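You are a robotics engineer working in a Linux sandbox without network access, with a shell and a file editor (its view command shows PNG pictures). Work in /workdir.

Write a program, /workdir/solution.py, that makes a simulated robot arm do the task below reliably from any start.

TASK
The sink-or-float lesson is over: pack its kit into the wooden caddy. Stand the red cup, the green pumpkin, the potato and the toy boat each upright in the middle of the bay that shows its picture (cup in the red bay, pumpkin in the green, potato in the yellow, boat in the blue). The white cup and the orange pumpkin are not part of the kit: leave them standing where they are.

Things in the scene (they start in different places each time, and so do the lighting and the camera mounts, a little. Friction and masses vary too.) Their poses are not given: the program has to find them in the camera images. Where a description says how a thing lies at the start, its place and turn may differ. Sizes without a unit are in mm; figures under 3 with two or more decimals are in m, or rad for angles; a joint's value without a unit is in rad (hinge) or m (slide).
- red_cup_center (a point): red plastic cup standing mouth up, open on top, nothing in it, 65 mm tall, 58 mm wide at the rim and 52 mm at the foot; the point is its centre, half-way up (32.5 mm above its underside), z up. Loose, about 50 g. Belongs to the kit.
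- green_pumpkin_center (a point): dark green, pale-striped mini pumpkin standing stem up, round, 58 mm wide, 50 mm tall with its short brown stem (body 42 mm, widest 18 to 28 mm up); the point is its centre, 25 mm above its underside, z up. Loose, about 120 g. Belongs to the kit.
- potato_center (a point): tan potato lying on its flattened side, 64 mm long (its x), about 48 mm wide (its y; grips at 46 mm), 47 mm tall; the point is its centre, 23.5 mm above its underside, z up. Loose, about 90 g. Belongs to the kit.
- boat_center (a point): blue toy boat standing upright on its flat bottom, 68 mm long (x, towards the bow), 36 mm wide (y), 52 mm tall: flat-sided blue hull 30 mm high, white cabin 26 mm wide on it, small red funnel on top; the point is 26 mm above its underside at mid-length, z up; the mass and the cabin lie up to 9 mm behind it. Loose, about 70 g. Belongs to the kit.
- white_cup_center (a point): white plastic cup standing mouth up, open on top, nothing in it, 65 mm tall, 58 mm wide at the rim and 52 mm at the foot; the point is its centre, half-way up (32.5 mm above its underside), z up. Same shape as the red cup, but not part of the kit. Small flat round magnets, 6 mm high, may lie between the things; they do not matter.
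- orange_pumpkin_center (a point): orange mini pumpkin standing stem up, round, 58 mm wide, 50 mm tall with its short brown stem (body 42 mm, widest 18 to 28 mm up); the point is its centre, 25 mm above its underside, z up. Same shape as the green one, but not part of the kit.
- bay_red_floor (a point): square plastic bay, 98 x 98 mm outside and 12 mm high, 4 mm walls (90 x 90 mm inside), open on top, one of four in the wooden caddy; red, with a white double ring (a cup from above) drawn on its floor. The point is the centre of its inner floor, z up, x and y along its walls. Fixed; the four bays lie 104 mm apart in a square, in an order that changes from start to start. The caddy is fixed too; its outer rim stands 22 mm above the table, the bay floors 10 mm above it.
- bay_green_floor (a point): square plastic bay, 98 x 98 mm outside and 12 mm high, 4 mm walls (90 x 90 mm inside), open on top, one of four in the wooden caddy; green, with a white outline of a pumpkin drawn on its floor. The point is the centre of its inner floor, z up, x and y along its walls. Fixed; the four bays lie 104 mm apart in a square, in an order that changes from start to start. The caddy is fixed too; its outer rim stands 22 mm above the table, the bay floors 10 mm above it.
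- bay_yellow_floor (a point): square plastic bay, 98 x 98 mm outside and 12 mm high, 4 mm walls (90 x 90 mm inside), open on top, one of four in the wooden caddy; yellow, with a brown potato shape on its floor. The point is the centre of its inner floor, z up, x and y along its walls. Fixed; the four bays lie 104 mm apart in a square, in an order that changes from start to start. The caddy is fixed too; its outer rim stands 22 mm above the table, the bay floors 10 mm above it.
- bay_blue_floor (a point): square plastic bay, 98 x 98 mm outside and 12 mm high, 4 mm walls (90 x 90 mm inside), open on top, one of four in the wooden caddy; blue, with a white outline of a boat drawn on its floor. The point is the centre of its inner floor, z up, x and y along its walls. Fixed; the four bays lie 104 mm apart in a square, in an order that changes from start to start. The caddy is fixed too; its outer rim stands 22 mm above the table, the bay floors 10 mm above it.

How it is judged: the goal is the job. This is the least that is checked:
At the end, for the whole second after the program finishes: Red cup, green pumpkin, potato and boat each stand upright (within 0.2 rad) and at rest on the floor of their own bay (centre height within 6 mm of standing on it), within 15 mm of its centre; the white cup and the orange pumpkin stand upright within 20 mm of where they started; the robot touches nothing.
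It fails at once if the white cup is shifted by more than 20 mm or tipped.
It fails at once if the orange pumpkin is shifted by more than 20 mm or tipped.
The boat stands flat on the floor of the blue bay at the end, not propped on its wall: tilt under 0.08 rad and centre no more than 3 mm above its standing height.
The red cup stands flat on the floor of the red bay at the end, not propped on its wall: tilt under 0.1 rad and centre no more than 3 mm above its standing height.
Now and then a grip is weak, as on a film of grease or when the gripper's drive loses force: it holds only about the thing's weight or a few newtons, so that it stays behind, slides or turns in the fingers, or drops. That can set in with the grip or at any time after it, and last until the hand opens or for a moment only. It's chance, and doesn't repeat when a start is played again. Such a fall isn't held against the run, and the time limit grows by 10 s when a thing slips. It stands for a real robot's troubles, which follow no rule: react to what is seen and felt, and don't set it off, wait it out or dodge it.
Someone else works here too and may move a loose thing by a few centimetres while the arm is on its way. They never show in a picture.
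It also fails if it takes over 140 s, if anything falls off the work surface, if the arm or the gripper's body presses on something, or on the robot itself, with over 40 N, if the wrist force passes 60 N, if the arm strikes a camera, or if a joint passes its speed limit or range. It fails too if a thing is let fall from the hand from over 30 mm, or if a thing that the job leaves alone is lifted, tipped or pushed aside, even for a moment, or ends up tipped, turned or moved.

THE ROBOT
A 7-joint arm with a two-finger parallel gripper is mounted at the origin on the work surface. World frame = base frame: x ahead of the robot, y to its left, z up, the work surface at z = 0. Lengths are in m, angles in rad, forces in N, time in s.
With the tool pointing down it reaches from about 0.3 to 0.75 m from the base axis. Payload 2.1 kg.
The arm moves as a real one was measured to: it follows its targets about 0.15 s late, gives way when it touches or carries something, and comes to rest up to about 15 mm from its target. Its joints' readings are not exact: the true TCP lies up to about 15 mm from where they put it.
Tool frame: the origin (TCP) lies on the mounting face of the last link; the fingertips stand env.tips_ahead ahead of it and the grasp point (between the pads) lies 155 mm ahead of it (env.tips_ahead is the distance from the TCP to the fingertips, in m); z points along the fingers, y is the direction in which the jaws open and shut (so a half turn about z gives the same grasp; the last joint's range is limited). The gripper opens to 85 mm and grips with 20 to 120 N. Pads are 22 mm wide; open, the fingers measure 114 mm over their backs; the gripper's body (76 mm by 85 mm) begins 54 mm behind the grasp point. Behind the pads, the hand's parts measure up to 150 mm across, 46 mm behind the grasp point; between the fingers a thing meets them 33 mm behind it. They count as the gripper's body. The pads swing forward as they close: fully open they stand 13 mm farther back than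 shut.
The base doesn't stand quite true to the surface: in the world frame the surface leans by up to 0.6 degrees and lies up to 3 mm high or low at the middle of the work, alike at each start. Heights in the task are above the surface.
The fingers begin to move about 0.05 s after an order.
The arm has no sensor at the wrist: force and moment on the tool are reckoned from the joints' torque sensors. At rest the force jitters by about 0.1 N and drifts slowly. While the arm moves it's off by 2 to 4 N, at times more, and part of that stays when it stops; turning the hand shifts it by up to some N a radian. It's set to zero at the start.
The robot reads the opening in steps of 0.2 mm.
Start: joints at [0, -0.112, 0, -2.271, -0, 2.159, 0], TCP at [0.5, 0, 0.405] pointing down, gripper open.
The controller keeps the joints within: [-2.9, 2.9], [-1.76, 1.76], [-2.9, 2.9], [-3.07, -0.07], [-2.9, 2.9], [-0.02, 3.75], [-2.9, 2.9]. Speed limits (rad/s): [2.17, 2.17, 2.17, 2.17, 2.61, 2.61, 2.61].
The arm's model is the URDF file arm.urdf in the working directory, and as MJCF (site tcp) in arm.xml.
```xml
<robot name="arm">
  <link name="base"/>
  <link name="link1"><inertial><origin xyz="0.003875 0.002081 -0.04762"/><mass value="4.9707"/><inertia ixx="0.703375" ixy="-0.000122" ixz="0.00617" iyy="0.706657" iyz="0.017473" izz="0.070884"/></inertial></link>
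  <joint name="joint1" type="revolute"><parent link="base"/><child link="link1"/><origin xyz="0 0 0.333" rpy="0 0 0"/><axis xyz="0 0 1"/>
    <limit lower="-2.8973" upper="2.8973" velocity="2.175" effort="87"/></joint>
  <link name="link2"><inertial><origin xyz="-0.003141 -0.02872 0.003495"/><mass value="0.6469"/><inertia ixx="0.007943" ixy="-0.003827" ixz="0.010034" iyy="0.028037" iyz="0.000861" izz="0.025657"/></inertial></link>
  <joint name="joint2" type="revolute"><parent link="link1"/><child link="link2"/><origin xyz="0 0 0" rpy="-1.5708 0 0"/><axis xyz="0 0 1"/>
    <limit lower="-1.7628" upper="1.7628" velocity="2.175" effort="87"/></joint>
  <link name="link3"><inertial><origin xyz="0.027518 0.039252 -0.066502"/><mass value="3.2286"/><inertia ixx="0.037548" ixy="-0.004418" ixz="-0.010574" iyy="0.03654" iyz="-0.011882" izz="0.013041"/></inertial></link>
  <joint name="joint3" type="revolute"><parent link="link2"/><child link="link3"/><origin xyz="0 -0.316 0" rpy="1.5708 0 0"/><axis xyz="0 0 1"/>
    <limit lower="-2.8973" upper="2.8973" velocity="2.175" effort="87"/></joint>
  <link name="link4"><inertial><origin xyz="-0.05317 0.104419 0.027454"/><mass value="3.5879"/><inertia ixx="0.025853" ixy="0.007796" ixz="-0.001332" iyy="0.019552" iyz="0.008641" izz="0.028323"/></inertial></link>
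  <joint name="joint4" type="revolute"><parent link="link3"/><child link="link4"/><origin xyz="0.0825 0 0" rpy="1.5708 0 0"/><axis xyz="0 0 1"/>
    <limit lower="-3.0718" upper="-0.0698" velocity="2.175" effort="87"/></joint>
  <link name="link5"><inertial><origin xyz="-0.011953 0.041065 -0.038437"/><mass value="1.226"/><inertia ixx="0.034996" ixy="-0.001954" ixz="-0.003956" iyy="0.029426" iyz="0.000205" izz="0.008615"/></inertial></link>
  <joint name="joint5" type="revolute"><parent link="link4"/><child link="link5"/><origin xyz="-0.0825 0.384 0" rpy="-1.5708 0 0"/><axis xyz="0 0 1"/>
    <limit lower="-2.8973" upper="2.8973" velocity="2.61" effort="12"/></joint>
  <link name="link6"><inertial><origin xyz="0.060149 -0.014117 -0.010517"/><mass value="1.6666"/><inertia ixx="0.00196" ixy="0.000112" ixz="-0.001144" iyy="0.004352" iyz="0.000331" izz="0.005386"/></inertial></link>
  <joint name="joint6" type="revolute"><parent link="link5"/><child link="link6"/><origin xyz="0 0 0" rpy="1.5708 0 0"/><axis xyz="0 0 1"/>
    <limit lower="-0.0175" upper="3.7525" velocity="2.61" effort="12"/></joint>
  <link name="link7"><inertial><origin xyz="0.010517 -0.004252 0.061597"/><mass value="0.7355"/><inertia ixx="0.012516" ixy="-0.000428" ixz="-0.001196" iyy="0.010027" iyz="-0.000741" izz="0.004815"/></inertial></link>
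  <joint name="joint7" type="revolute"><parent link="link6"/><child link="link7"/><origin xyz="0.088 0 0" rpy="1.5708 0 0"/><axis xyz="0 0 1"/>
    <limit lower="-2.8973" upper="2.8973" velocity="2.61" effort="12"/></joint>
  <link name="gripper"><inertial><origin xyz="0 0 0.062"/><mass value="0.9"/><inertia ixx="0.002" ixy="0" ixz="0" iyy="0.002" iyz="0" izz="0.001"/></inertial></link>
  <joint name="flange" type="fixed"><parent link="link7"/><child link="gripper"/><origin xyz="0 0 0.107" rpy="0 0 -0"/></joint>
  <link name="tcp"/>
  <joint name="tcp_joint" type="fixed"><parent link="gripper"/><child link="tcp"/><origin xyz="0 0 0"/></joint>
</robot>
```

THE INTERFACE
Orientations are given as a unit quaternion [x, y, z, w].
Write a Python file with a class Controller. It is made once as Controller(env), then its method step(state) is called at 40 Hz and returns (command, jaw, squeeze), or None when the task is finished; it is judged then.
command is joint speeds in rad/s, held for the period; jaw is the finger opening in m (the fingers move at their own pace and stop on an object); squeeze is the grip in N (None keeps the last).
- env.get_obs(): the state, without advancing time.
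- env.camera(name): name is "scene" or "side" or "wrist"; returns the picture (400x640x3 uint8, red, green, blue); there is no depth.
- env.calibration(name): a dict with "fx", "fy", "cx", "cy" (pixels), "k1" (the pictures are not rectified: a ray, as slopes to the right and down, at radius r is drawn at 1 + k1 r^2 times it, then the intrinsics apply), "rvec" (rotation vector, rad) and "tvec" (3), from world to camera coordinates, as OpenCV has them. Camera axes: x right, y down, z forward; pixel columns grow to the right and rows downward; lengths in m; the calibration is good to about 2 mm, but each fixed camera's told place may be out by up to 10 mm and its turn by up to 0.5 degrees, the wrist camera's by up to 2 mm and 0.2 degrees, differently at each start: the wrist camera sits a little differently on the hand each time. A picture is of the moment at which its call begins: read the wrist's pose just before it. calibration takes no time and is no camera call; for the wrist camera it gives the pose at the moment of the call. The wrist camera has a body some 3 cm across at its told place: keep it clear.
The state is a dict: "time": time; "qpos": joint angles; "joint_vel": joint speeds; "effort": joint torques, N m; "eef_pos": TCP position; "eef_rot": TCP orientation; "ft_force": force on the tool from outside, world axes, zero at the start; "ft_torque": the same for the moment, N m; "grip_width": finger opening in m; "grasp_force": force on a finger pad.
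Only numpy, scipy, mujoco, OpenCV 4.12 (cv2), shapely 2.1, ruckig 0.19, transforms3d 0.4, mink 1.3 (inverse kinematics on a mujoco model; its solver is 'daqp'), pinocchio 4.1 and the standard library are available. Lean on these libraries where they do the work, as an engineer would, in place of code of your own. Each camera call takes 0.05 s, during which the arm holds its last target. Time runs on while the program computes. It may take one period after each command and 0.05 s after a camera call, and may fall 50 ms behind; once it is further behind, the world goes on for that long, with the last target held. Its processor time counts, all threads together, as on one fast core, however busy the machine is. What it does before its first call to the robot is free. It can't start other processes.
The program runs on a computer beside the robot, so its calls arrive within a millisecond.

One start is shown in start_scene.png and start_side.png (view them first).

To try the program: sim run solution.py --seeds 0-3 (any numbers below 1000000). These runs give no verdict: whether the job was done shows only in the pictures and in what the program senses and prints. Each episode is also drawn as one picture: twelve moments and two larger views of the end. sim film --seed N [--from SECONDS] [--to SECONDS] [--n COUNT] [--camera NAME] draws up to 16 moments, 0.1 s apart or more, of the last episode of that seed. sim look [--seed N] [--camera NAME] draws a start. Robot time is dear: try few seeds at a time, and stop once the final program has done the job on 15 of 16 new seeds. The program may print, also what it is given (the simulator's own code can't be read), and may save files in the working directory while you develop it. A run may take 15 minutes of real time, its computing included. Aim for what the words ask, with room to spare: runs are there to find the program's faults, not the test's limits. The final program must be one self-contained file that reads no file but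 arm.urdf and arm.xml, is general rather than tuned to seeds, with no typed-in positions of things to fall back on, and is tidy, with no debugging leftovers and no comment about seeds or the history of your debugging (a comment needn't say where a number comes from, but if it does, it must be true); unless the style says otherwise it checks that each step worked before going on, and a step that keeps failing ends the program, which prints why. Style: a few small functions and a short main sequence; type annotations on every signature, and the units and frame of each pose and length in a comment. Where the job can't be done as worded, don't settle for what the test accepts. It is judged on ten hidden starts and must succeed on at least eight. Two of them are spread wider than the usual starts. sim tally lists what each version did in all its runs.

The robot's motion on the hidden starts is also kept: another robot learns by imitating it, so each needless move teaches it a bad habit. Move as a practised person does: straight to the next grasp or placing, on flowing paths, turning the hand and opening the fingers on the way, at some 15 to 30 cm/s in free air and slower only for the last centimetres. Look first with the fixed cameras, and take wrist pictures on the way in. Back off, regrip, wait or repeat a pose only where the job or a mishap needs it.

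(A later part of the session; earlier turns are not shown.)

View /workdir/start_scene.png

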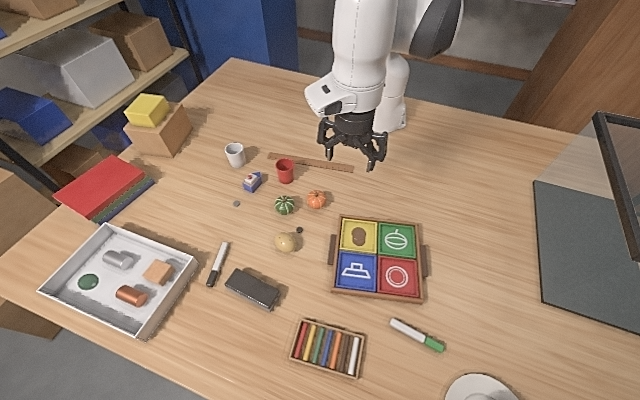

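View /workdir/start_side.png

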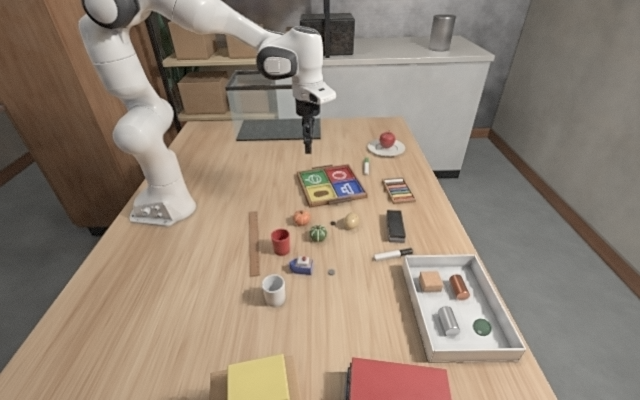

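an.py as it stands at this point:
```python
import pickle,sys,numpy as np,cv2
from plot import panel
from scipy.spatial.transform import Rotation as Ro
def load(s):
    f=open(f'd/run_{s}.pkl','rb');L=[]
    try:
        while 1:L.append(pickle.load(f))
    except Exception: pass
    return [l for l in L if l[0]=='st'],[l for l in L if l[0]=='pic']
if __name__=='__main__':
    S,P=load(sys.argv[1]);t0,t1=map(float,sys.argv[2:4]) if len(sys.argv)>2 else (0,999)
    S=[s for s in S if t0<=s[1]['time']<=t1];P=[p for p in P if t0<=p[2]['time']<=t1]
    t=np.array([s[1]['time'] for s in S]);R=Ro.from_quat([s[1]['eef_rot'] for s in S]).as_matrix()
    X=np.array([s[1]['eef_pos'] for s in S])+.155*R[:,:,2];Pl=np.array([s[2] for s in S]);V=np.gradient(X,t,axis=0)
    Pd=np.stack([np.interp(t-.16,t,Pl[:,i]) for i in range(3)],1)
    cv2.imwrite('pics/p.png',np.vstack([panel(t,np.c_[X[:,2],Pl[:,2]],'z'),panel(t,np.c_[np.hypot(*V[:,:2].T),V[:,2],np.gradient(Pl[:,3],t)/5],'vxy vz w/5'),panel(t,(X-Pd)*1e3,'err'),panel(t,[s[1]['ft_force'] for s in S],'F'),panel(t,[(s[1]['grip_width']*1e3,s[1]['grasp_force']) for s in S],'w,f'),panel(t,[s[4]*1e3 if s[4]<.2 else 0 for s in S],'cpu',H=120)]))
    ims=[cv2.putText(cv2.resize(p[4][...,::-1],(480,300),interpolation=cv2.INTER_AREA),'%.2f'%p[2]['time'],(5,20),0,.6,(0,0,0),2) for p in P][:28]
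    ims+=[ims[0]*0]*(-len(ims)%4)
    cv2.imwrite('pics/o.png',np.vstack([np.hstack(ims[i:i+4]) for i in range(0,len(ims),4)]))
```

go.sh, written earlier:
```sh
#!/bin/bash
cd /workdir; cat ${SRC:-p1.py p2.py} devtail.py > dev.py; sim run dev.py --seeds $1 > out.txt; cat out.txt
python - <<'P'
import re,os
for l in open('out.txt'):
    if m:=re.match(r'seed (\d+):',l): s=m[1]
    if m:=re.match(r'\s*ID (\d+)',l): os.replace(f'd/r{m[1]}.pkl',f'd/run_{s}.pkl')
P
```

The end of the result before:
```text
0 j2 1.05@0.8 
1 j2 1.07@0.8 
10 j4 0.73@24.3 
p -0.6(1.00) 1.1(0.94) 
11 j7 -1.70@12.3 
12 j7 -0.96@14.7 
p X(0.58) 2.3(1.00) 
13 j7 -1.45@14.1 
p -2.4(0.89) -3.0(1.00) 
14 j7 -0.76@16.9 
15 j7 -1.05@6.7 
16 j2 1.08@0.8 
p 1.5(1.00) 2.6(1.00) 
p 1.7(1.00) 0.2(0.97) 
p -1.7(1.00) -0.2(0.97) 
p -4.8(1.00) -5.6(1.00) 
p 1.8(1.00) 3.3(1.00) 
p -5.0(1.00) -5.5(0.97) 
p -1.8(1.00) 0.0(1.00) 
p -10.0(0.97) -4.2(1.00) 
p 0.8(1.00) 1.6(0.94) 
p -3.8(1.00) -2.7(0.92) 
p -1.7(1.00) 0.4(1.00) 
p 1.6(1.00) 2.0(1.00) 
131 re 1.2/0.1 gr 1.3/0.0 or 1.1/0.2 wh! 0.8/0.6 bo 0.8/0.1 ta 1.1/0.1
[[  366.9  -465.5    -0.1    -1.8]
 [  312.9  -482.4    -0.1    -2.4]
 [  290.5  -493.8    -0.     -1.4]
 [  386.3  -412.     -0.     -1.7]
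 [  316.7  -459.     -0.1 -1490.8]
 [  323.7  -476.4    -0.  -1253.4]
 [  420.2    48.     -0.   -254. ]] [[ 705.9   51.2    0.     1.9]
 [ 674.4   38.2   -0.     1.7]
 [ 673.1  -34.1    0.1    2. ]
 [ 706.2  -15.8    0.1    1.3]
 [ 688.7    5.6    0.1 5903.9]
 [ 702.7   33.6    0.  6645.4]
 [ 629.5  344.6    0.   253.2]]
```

```bash
cd /workdir; cat solution.py > inj.py; cat >> inj.py <<'E'

_B=Controller
class Controller(_B):
    """dev only: lose each thing once, from a small height"""
    until=0;lost=();n=0
    def follow(s,t,i):
        h=super().follow(t,i);rise=t.pose[2]-s.scene.table(t.pose)
        if t.name not in s.lost:
            late=len(s.lost)%2
            if (late and s.scene.off_centre(t)<.02 and rise<.034) or (not late and rise>.012):
                s.lost+=(t.name,);s.until=s.arm.state['time']+.12;s.w=t.width+.006;s.late=late;s.fake=s.until+.25;print('inject',t.name,late,round(s.arm.state['time'],1),round(rise,3))
        return h
    fake=0
    def step(s,st):
        if s.fake and st['time']>s.fake-.1:
            st=dict(st,grip_width=0.02);s.fake=0
        r=super().step(st)
        if r and s.fake: r=(r[0],s.w,r[2])
        return r
E
SRC=inj.py timeout 3000 ./go.sh 21-22 | grep -v -e printed -e ID
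```

```text
seed 21: ran (36.96 s, 0.23 s of it while the program computed)
  peaks (forces smoothed over 0.04 s; joint_speed as a share of its limit): {'wrist_N': 8.62, 'joint_speed': 0.48}
    inject red cup 0 2.7 0.014
    At 3.0 s the red cup slipped out of the fingers.
    8.9 red cup clr 46 inhand [ -0.1 -53.4] yaw 0.00 dz -1.3 off 2.7
    inject potato 1 14.0 0.031
    At 14.3 s the potato slipped out of the fingers.
    inject green pumpkin 0 19.9 0.015
    At 20.2 s the green pumpkin slipped out of the fingers.
    27.8 green pumpkin clr 75 inhand [ -0.6 -32.1] yaw -1.48 dz 0.9 off 3.2
    inject boat 1 34.3 0.031
    At 34.6 s the boat slipped out of the fingers.
    The kit is packed.
seed 22: ran (37.17 s, 0.29 s of it while the program computed)
  peaks (forces smoothed over 0.04 s; joint_speed as a share of its limit): {'wrist_N': 10.4, 'joint_speed': 0.46}
    inject green pumpkin 0 2.5 0.015
    At 2.8 s the green pumpkin slipped out of the fingers.
    9.3 green pumpkin clr 27 inhand [ -0.1 -32.3] yaw 0.00 dz -3.9 off 1.8
    inject red cup 1 14.9 0.034
    At 15.1 s the red cup slipped out of the fingers.
    inject boat 0 19.8 0.014
    At 20.1 s the boat slipped out of the fingers.
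    27.7 boat clr 100 inhand [  6.3 -32.7] yaw 0.80 dz -1.7 off 2.4
    inject potato 1 34.4 0.034
    At 34.7 s the potato slipped out of the fingers.
    The kit is packed.
seed 21 drawn, picture: /workdir/pics/film_108_21.png
seed 22 drawn, picture: /workdir/pics/film_108_22.png
2 run
```

View /workdir/pics/film_108_21.png

```bash
cd /workdir; timeout 100 python an.py 22
```

View /workdir/pics/o.png

View /workdir/pics/p.png

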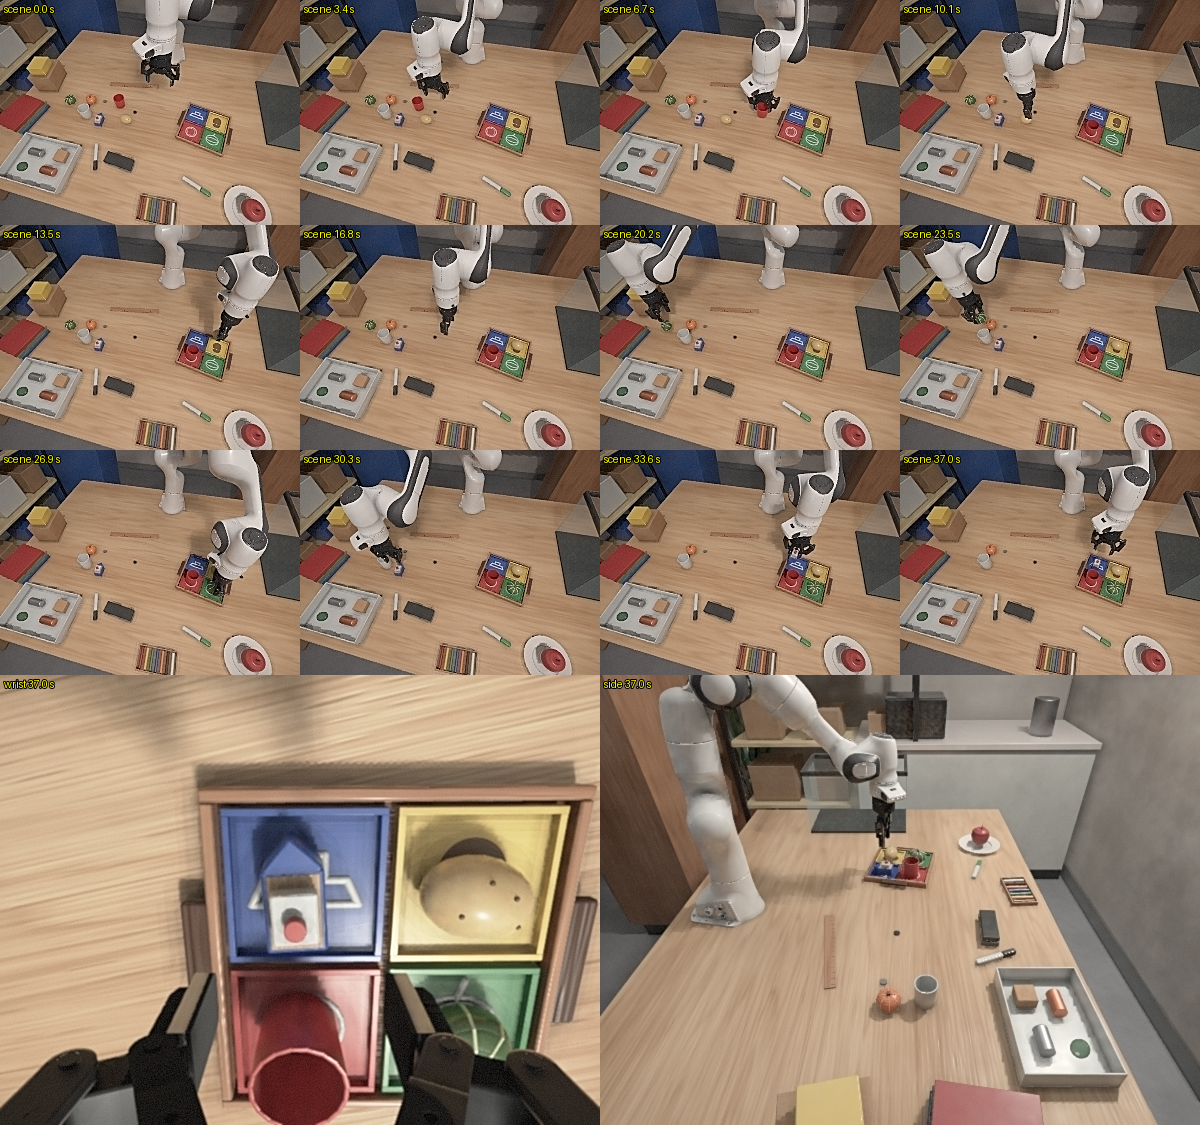

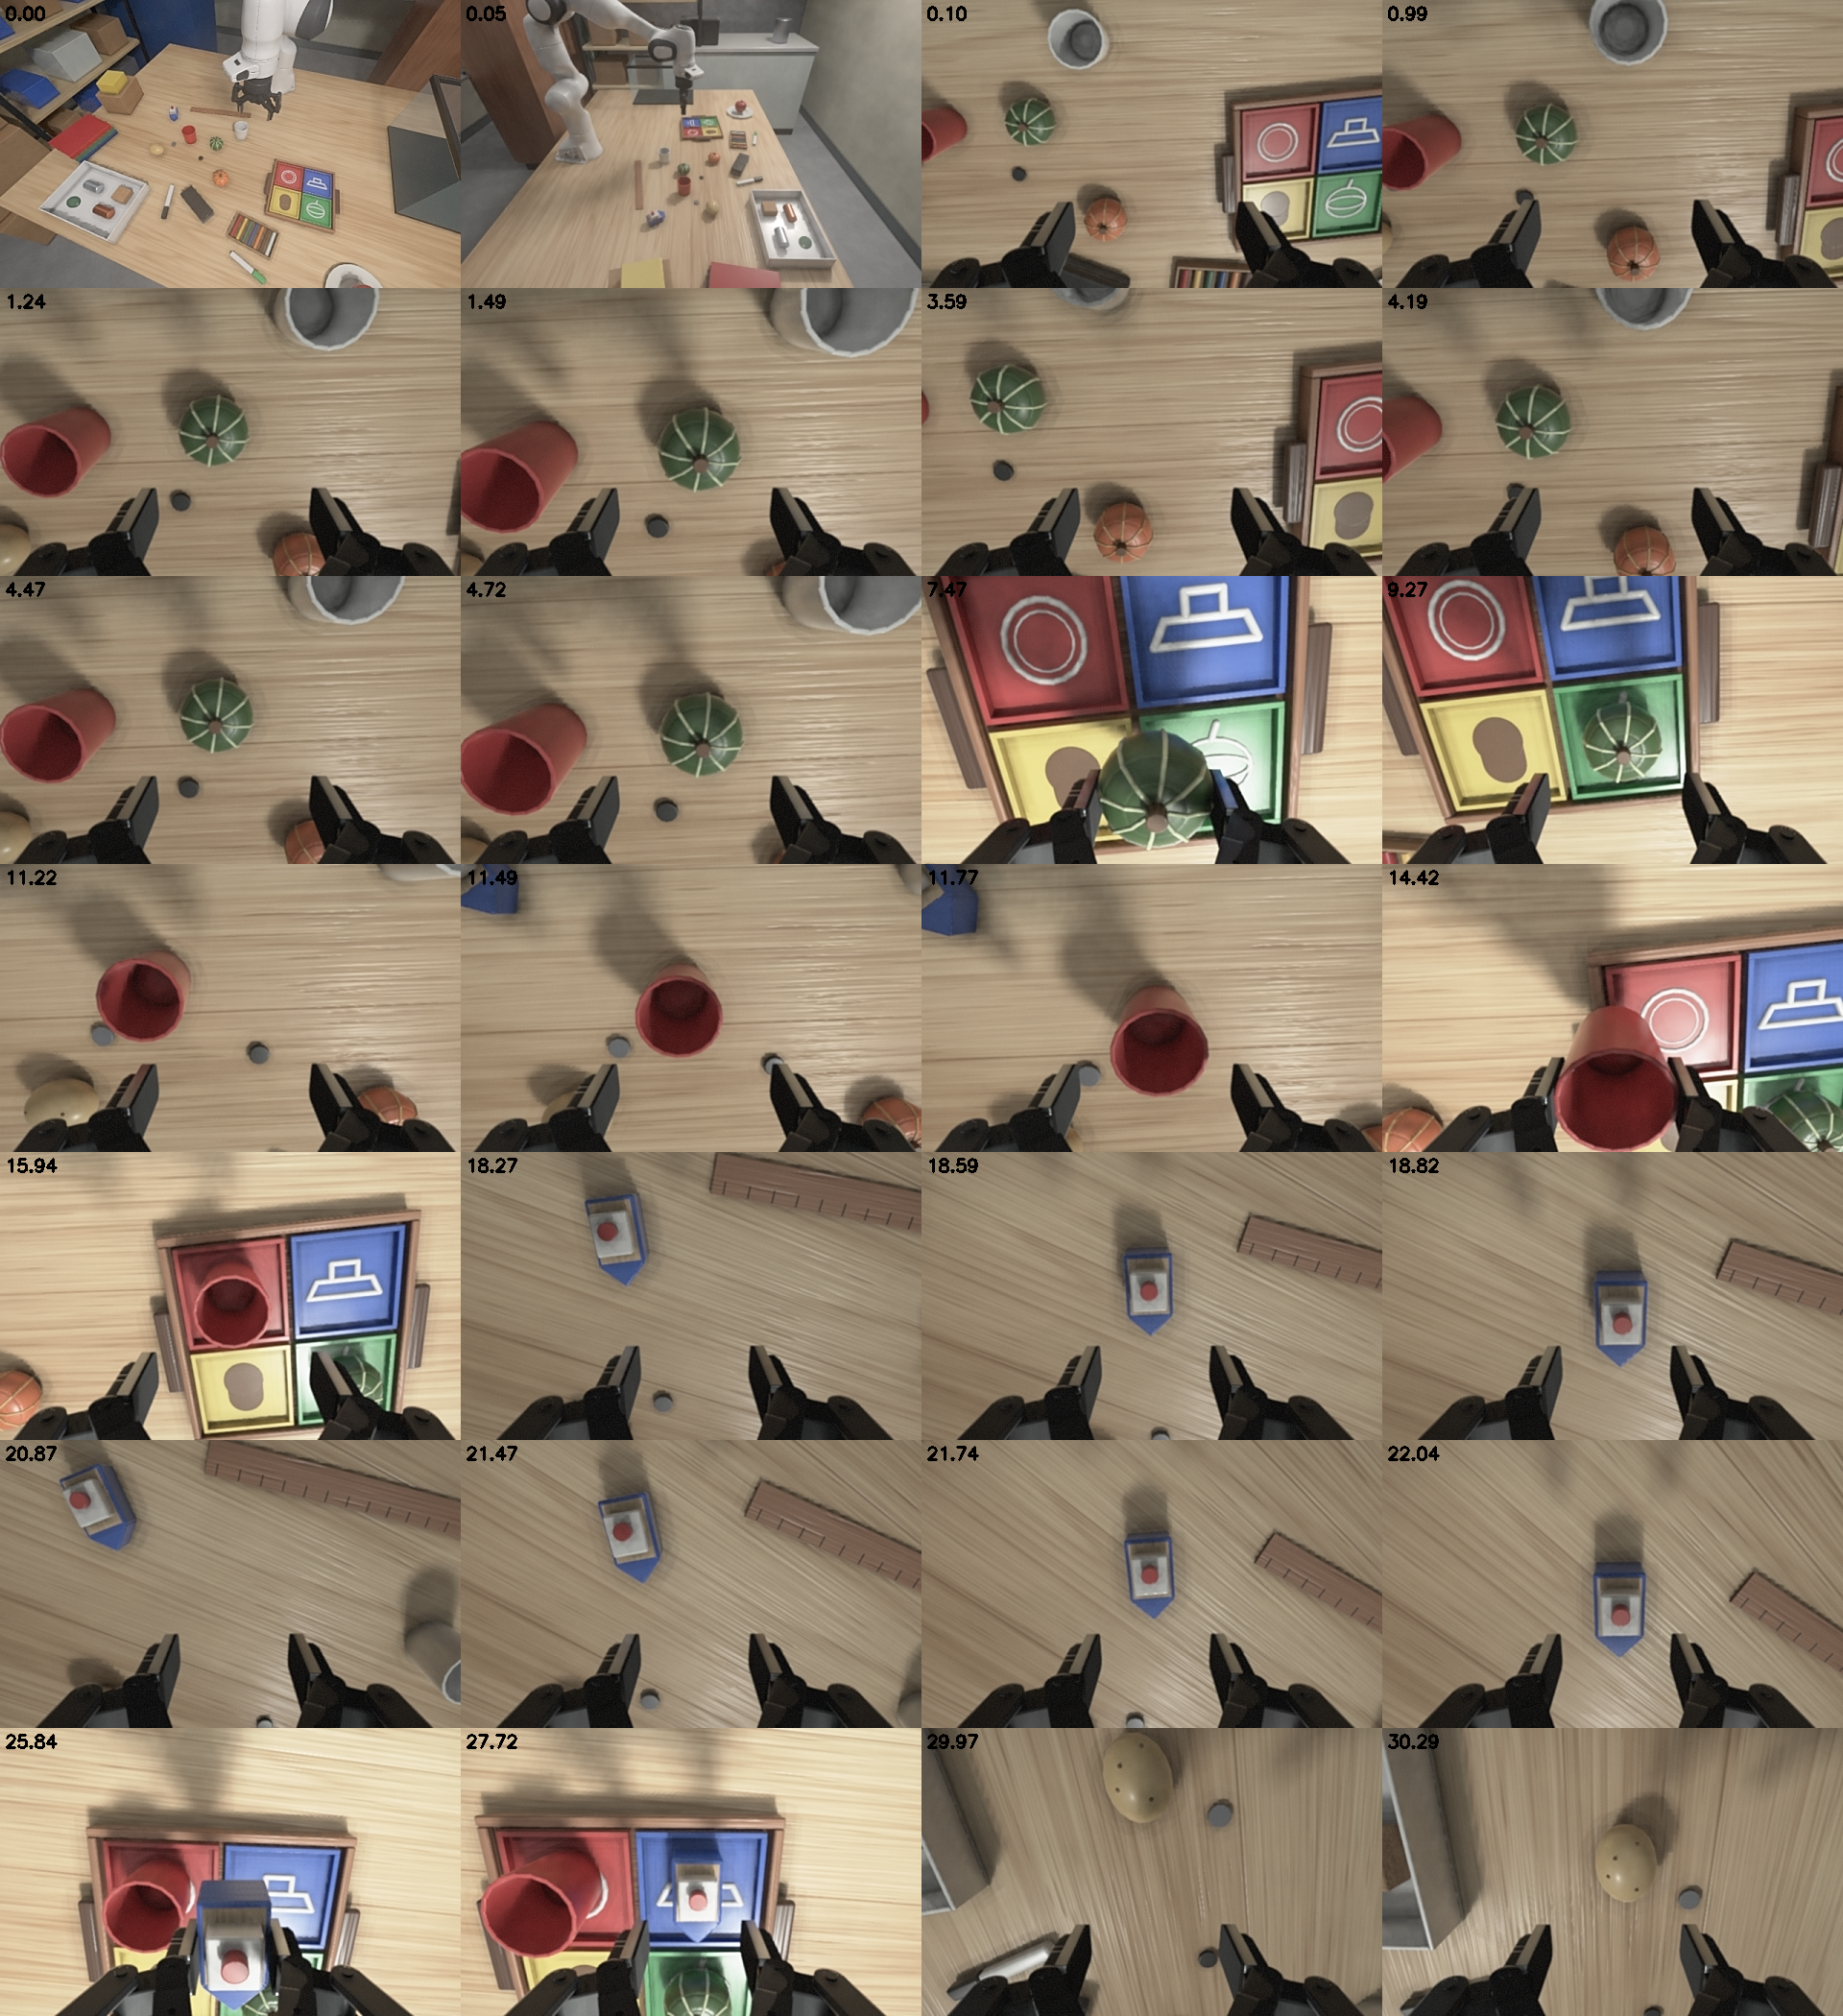

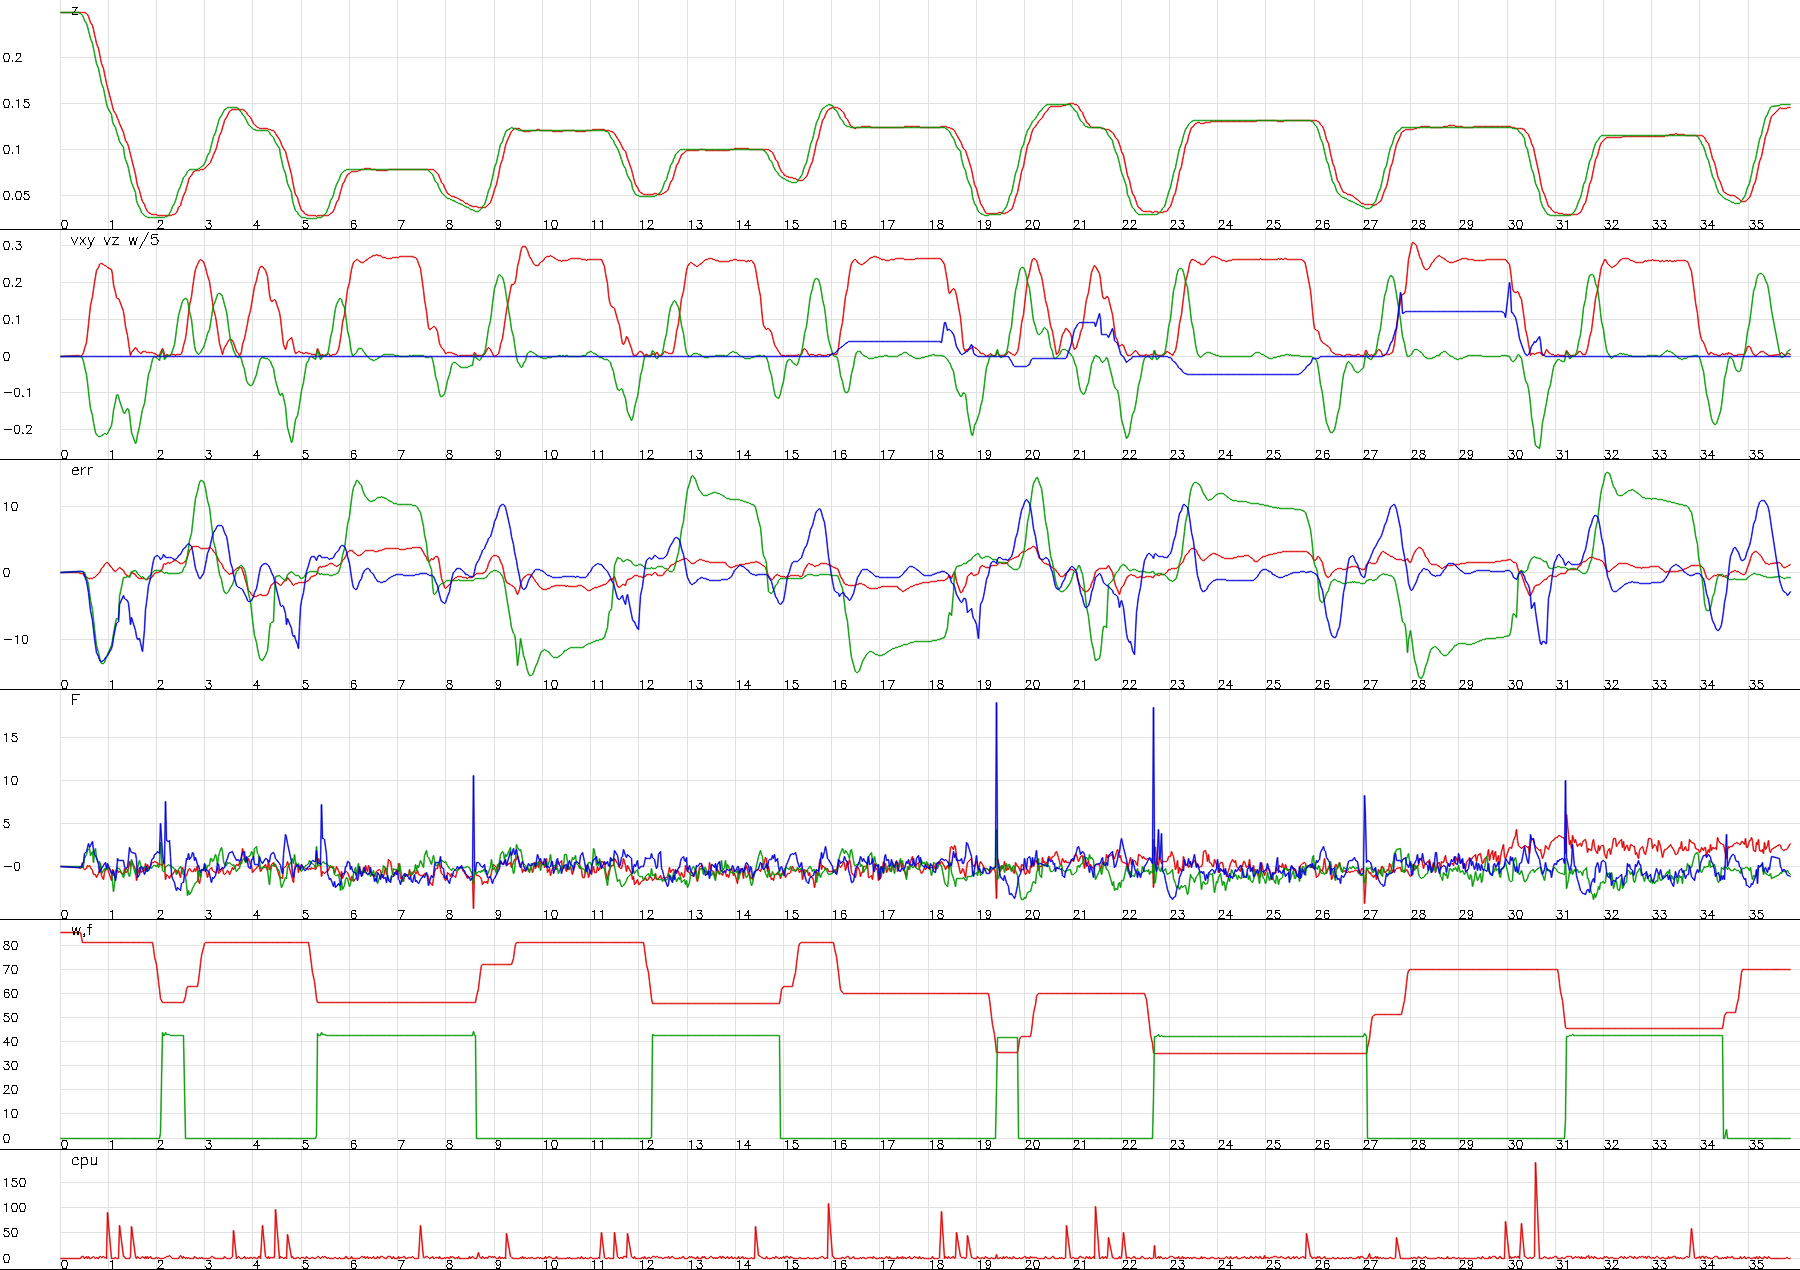

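```bash
cd /workdir; awk 'length>120{print FILENAME": "FNR}' solution.py; python - <<'E'
import ast,re
s=open('solution.py').read();t=ast.parse(s)
for n in ast.walk(t):
    if isinstance(n,ast.FunctionDef):
        if n.returns is None or any(a.annotation is None and a.arg!='self' for a in n.args.args): print('untyped',n.name)
        used={x.id for x in ast.walk(n) if isinstance(x,ast.Name) and isinstance(x.ctx,ast.Load)}
        for v in [a.arg for a in n.args.args]+[x.id for x in ast.walk(n) if isinstance(x,ast.Name) and isinstance(x.ctx,ast.Store)]:
            if v not in used and v not in('_','self'): print('unused',n.name,v)
for w in set(re.findall(r'[A-Za-z_]{4,}',' '.join(re.findall(r'^(?:def |class |    def |import )?(\w+)',s,re.M)))):
    if len(re.findall(r'\b'+w+r'\b',s))==1: print('once',w)
E
grep -n -i -e seed -e dbg -e debug solution.py; sed -n 378,394p solution.py; timeout 3400 sim run solution.py --seeds 200-207
```

```text
once Controller
once Lengths
once says
once numpy


def pixels_of(view: View, thing: Thing, hidden: Array, search: float) -> Array:
    """The pixels of a thing's colour. The potato's is faint, so it is cut at about half its peak within search (m)."""
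    if thing.colour != "tan":
        return view.mask(thing.colour) & ~hidden
    tan, scale = view.tan() * (hidden == 0), view.scale(thing.pose[:3])
    nearby = view.silhouettes([thing.points()], search / 2) > 0
    peak = cv2.blur(tan, box(0.025 * scale).shape)[nearby].max(initial=0.03)
    mask = cv2.morphologyEx((tan > 0.42 * peak).view(np.uint8), cv2.MORPH_OPEN, disc(1))
    cv2.drawContours(mask, cv2.findContours(mask, cv2.RETR_EXTERNAL, cv2.CHAIN_APPROX_SIMPLE)[0], -1, 1, cv2.FILLED)
    shallow = cv2.distanceTransform(mask, cv2.DIST_L2, 5) < 0.012 * scale  # streaks of grain have no core
    return mask & (cv2.distanceTransform(shallow.view(np.uint8), cv2.DIST_L2, 5) < 0.014 * scale + 1)


def trace(view: View, shape: Array, pose: Array, mask: Array, hidden: Array, search: float) -> Outline | None:
    """Outline the blob of a mask that best matches a shape expected within search (m) of a pose."""
seed 200: ran (28.63 s, 0.16 s of it while the program computed)
  peaks (forces smoothed over 0.04 s; joint_speed as a share of its limit): {'wrist_N': 10.71, 'joint_speed': 0.57}
  printed:
    The kit is packed.
seed 201: ran (28.52 s, 0.19 s of it while the program computed)
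  peaks (forces smoothed over 0.04 s; joint_speed as a share of its limit): {'wrist_N': 13.1, 'joint_speed': 0.38}
  printed:
    The kit is packed.
seed 202: ran (29.43 s, 0.13 s of it while the program computed)
  peaks (forces smoothed over 0.04 s; joint_speed as a share of its limit): {'wrist_N': 9.64, 'joint_speed': 0.49}
  printed:
    The kit is packed.
seed 203: ran (28.88 s, 0.33 s of it while the program computed)
  peaks (forces smoothed over 0.04 s; joint_speed as a share of its limit): {'wrist_N': 11.33, 'joint_speed': 0.5}; upsets: ['red_cup was moved 23 mm at 1.5 s']
  printed:
    The kit is packed.
seed 204: ran (27.92 s, 0.17 s of it while the program computed)
  peaks (forces smoothed over 0.04 s; joint_speed as a share of its limit): {'wrist_N': 10.07, 'joint_speed': 0.36}
  printed:
    The kit is packed.
seed 205: ran (30.37 s, 0.27 s of it while the program computed)
  peaks (forces smoothed over 0.04 s; joint_speed as a share of its limit): {'wrist_N': 9.8, 'joint_speed': 0.47}; upsets: ['red_cup was moved 21 mm at 1.0 s']
  printed:
    The kit is packed.
seed 206: ran (27.52 s, 0.33 s of it while the program computed)
  peaks (forces smoothed over 0.04 s; joint_speed as a share of its limit): {'wrist_N': 22.31, 'joint_speed': 0.4}; upsets: ['red_cup was moved 22 mm at 6.4 s']
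  printed:
    At 12.3 s a finger met something on the way down to the red cup.
    The kit is packed.
seed 207: ran (27.9 s, 0.38 s of it while the program computed)
  peaks (forces smoothed over 0.04 s; joint_speed as a share of its limit): {'wrist_N': 10.36, 'joint_speed': 0.48}; upsets: ['red_cup was moved 16 mm at 0.9 s']
  printed:
    The kit is packed.
seed 200 drawn, picture: /workdir/pics/film_116_200.png
seed 201 drawn, picture: /workdir/pics/film_116_201.png
seed 202 drawn, picture: /workdir/pics/film_116_202.png
seed 203 drawn, picture: /workdir/pics/film_116_203.png
seed 204 drawn, picture: /workdir/pics/film_116_204.png
seed 205 drawn, picture: /workdir/pics/film_116_205.png
seed 206 drawn, picture: /workdir/pics/film_116_206.png
seed 207 drawn, picture: /workdir/pics/film_116_207.png
8 run
```

```bash
cd /workdir; timeout 900 ./go.sh 206 | grep -v -e drawn -e printed -e ID; timeout 100 python an.py 206 5 17
```

View /workdir/pics/o.png

View /workdir/pics/film_116_206.png

```text
seed 206: ran (26.67 s, 0.39 s of it while the program computed)
  peaks (forces smoothed over 0.04 s; joint_speed as a share of its limit): {'wrist_N': 14.43, 'joint_speed': 0.4}; upsets: ['red_cup was moved 22 mm at 6.4 s']
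    5.4 boat clr 41 inhand [ -6.8 -31.6] yaw -0.80 dz -1.1 off 2.6
    10.5 potato clr 72 inhand [  0.3 -30.8] yaw 0.41 dz -0.2 off 3.5
    17.2 red cup clr 74 inhand [  0.7 -55.1] yaw -0.05 dz -0.6 off 6.7
    25.1 green pumpkin clr 26 inhand [ -1.2 -32.3] yaw -0.05 dz -3.5 off 5.6
    The kit is packed.
1 run
```

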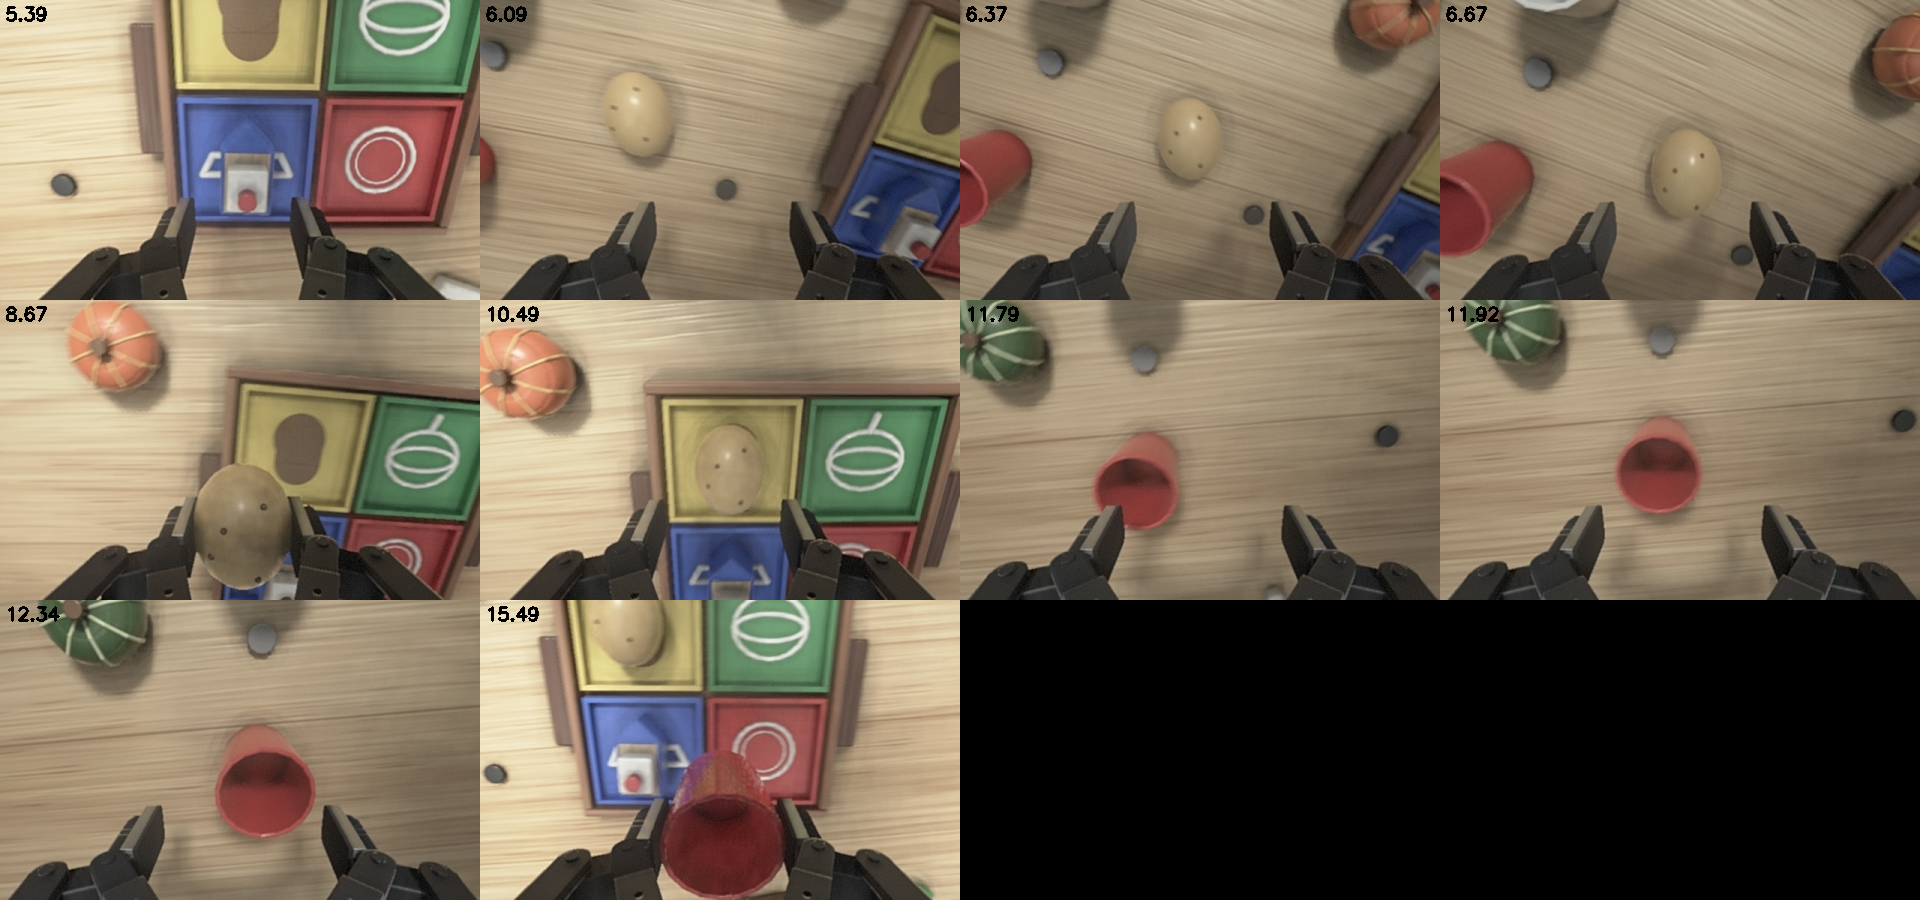

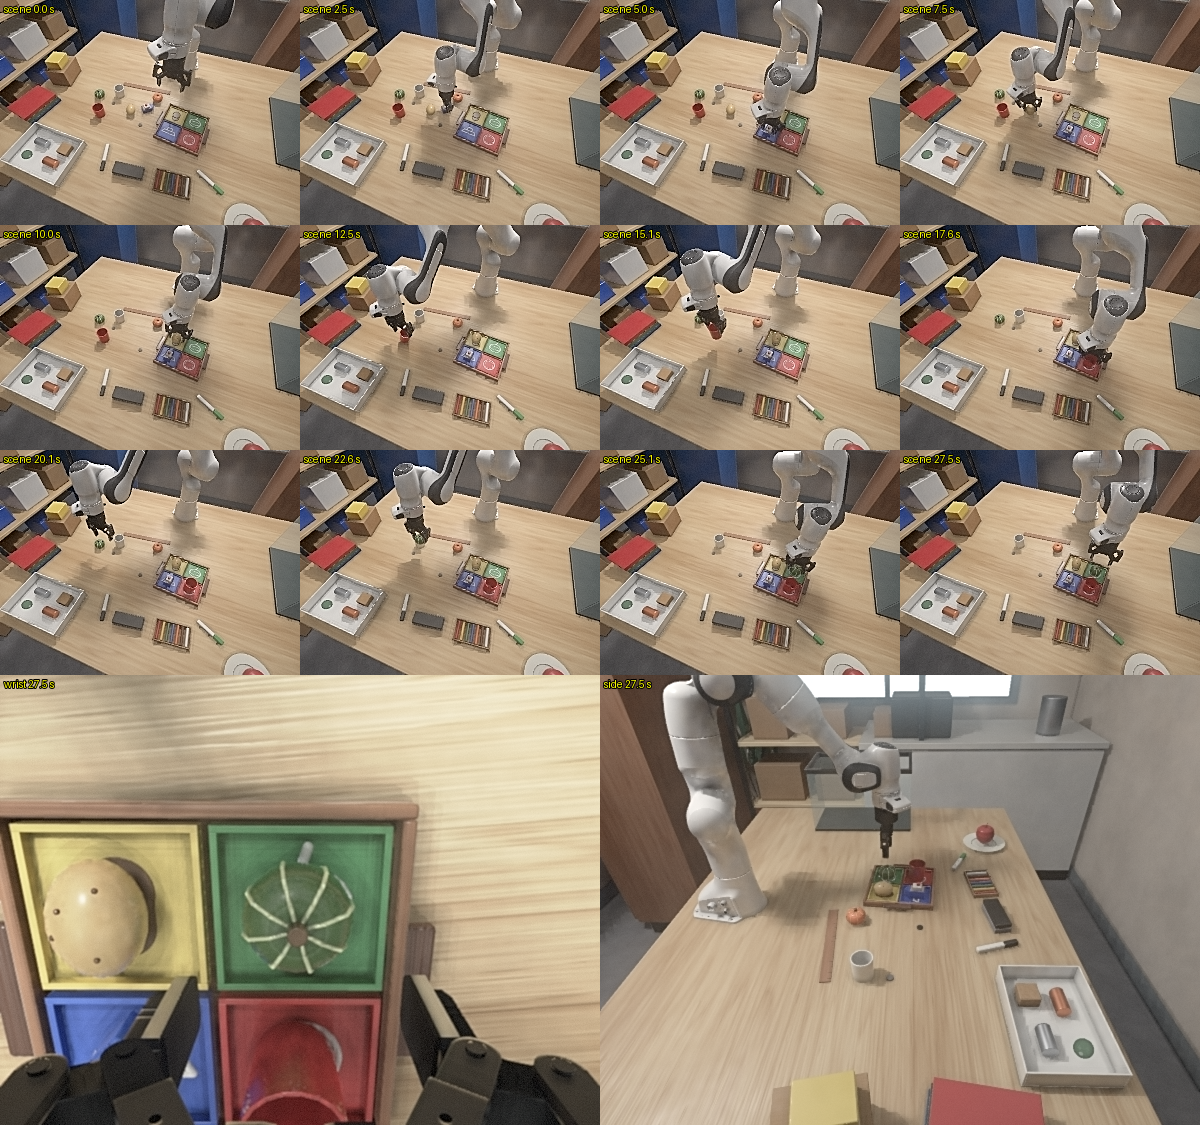

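```bash
cd /workdir; python - <<'E'
from an import *
np.set_printoptions(precision=1,suppress=True)
S,P=load(206)
for p in P:
    if 6<p[2]['time']<16: print('pic',round(p[2]['time'],2),p[5][0][1]*1e3)
for s in S:
    if 11.6<s[1]['time']<13.1:
        R=Ro.from_quat(s[1]['eef_rot']).as_matrix();print('%.2f'%s[1]['time'],s[2]*1e3,(s[1]['eef_pos']+.155*R[:,2])*1e3,np.array(s[1]['ft_force']))
E
```

```text
pic 6.09 [ 593.6 -342.    -1.3   41.7]
pic 6.37 [ 593.6 -342.    -1.3   41.7]
pic 6.67 [ 593.6 -342.    -1.3   41.7]
pic 8.67 [ 593.6 -342.    -1.3   41.7]
pic 10.49 [ 593.6 -342.    -1.3   41.7]
pic 11.79 [ 593.6 -342.    -1.3   41.7]
pic 11.92 [ 581.7 -326.2   -2.3   40.4]
pic 12.34 [ 578.1 -324.4   -0.9   38.7]
pic 15.49 [567.2 108.4  85.7 -47.1]
11.62 [ 566.  -262.9  123.7  -47.1] [ 555.8 -232.6  124.1] [-0.4  1.5 -0.2]
11.64 [ 568.3 -269.4  123.7  -47.1] [ 558.1 -238.9  124.1] [-0.2  1.7  0.3]
11.67 [ 570.5 -275.9  123.7  -47.1] [ 560.4 -245.3  124.1] [-0.4  1.5 -0.2]
11.69 [ 572.8 -282.4  123.7  -47.1] [ 562.7 -251.7  124.1] [-1.1  0.2 -0.4]
11.72 [ 575.  -288.8  123.7  -47.1] [ 565.  -258.   124.1] [-0.1  0.5  0.8]
11.74 [ 577.2 -295.2  123.7  -47.1] [ 567.3 -264.5  124.1] [0.2 0.8 0.6]
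11.77 [ 579.4 -301.3  123.7  -47.1] [ 569.6 -270.9  124.1] [ 0.4  0.9 -0. ]
11.79 [ 581.4 -307.1  123.7  -47.1] [ 571.9 -277.3  124.1] [0.3 1.1 0.7]
11.87 [ 584.9 -317.7  123.3  -47.1] [ 578.7 -296.4  124.2] [-0.1  0.3  0.4]
11.89 [ 587.1 -326.4  122.1  -47.1] [ 580.7 -302.2  124.1] [ 0.4 -0.6  1. ]
11.92 [ 587.6 -330.   121.   -47.1] [ 582.4 -307.4  123.9] [ 0.1 -0.9  2. ]
11.99 [ 587.6 -335.6  117.4  -47.1] [ 586.2 -319.2  122.4] [1.7 0.3 1.1]
12.02 [ 586.8 -339.3  112.6  -47.1] [ 587.1 -322.5  121.7] [1.1 0.5 1.4]
12.04 [ 586.3 -340.4  109.9  -47.1] [ 587.6 -325.4  120.8] [ 0.8 -0.5  0.7]
12.07 [ 585.7 -341.   107.1  -47.1] [ 587.7 -328.   119.8] [0.7 0.1 1.5]
12.09 [ 585.2 -341.1  104.3  -47.1] [ 587.5 -330.2  118.5] [ 1.3 -0.3  1.8]
12.12 [ 584.7 -340.7  101.6  -47.1] [ 586.9 -332.1  116.8] [1.5 0.4 2.6]
12.14 [ 584.2 -339.8   98.9  -47.1] [ 585.8 -333.6  114.7] [1.3 0.5 1.3]
12.17 [ 583.6 -338.7   96.5  -47.1] [ 584.7 -335.   112.3] [0.2 0.1 1.2]
12.19 [ 583.1 -337.3   94.4  -47.1] [ 583.8 -336.   109.6] [0.6 0.  1.3]
12.22 [ 582.6 -335.7   92.6  -47.1] [ 583.  -336.8  106.9] [-0.2 -0.2  1. ]
12.24 [ 582.1 -333.9   91.2  -47.1] [ 582.4 -337.2  104. ] [-0.1 -0.3  0.9]
12.27 [ 581.6 -332.2   90.3  -47.1] [ 581.8 -337.   101.2] [ 0.2 -0.3  0.8]
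12.29 [ 581.  -330.4   89.7  -47.1] [ 581.2 -336.5   98.5] [-0.2  0.1  0.2]
12.32 [ 580.5 -328.8   89.3  -47.1] [ 580.6 -335.6   96.1] [-0.3 -0.4 -0.5]
12.34 [ 580.  -327.4   89.2  -47.1] [ 580.  -334.4   93.9] [-1.   0.4 -0.2]
12.42 [ 578.7 -325.    89.1  -47.1] [ 579.  -330.6   89.8] [0.5 0.5 0.5]
12.44 [ 577.2 -323.3   89.   -47.1] [ 578.9 -329.3   89. ] [-0.   0.6  0.3]
12.47 [ 576.6 -322.7   88.6  -47.1] [ 578.8 -328.1   88.6] [0.1 0.4 0.5]
12.49 [ 576.2 -322.3   88.   -47.1] [ 578.7 -327.2   88.5] [0.2 0.  0.7]
12.52 [ 576.  -322.1   87.1  -47.1] [ 578.6 -326.3   88.4] [ 0.8 -0.6  1.1]
12.54 [ 575.9 -322.    85.7  -47.1] [ 578.3 -325.6   88.4] [ 0.1 -0.2  1.6]
12.57 [ 575.9 -322.    83.9  -47.1] [ 577.9 -324.9   88.1] [-0.4  0.   1.7]
12.59 [ 575.9 -322.    81.8  -47.1] [ 577.5 -324.3   87.6] [-0.5  0.2  1.6]
12.62 [ 575.9 -322.    79.3  -47.1] [ 577.2 -323.8   86.8] [0.2 0.  0.8]
12.64 [ 575.9 -322.    76.6  -47.1] [ 576.8 -323.3   85.6] [-0.1  0.5  1.2]
12.67 [ 575.9 -322.    73.7  -47.1] [ 576.5 -323.    84.1] [0.2 0.3 2. ]
12.69 [ 575.9 -322.    70.7  -47.1] [ 576.2 -322.7   82.2] [0.5 0.3 1.4]
12.72 [ 575.9 -322.    67.8  -47.1] [ 575.8 -322.4   80.1] [0.4 0.5 1.8]
12.74 [ 575.9 -322.    64.9  -47.1] [ 575.5 -322.1   77.6] [0.2 0.8 1.5]
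12.77 [ 575.9 -322.    62.1  -47.1] [ 575.1 -321.9   75.1] [-0.1  0.5  1.1]
12.79 [ 575.9 -322.    59.6  -47.1] [ 574.9 -321.7   72.4] [-0.4  0.4  0.3]
12.82 [ 575.9 -322.    57.3  -47.1] [ 574.6 -321.6   69.6] [-0.   0.9  0.3]
12.84 [ 575.9 -322.    55.5  -47.1] [ 574.5 -321.5   67. ] [0.1 0.4 0.4]
12.87 [ 575.9 -322.    54.   -47.1] [ 574.4 -321.4   64.4] [0.1 0.4 0.6]
12.89 [ 575.9 -322.    53.   -47.1] [ 574.4 -321.4   62.1] [-0.1  1.   0.7]
12.92 [ 575.9 -322.    52.3  -47.1] [ 574.4 -321.4   59.9] [0.1 1.  0.4]
12.94 [ 575.9 -322.    51.9  -47.1] [ 574.3 -321.4   58.1] [-0.1  1.   0.3]
12.97 [ 575.9 -322.    51.8  -47.1] [ 574.3 -321.4   56.6] [-0.5  1.   0.3]
12.99 [ 575.9 -322.    51.7  -47.1] [ 574.2 -321.3   55.6] [-0.5  1.   0.8]
13.02 [ 575.9 -322.    51.7  -47.1] [ 574.2 -321.3   55. ] [-1.   0.8  1.2]
13.04 [ 575.9 -322.    51.7  -47.1] [ 574.2 -321.3   54.6] [-1.1  0.6  1.2]
13.07 [ 575.9 -322.    51.7  -47.1] [ 574.3 -321.4   54.6] [-0.8  1.   1.3]
13.09 [ 575.9 -322.    51.7  -47.1] [ 574.4 -321.4   54.6] [-0.7  0.9  1.7]
```

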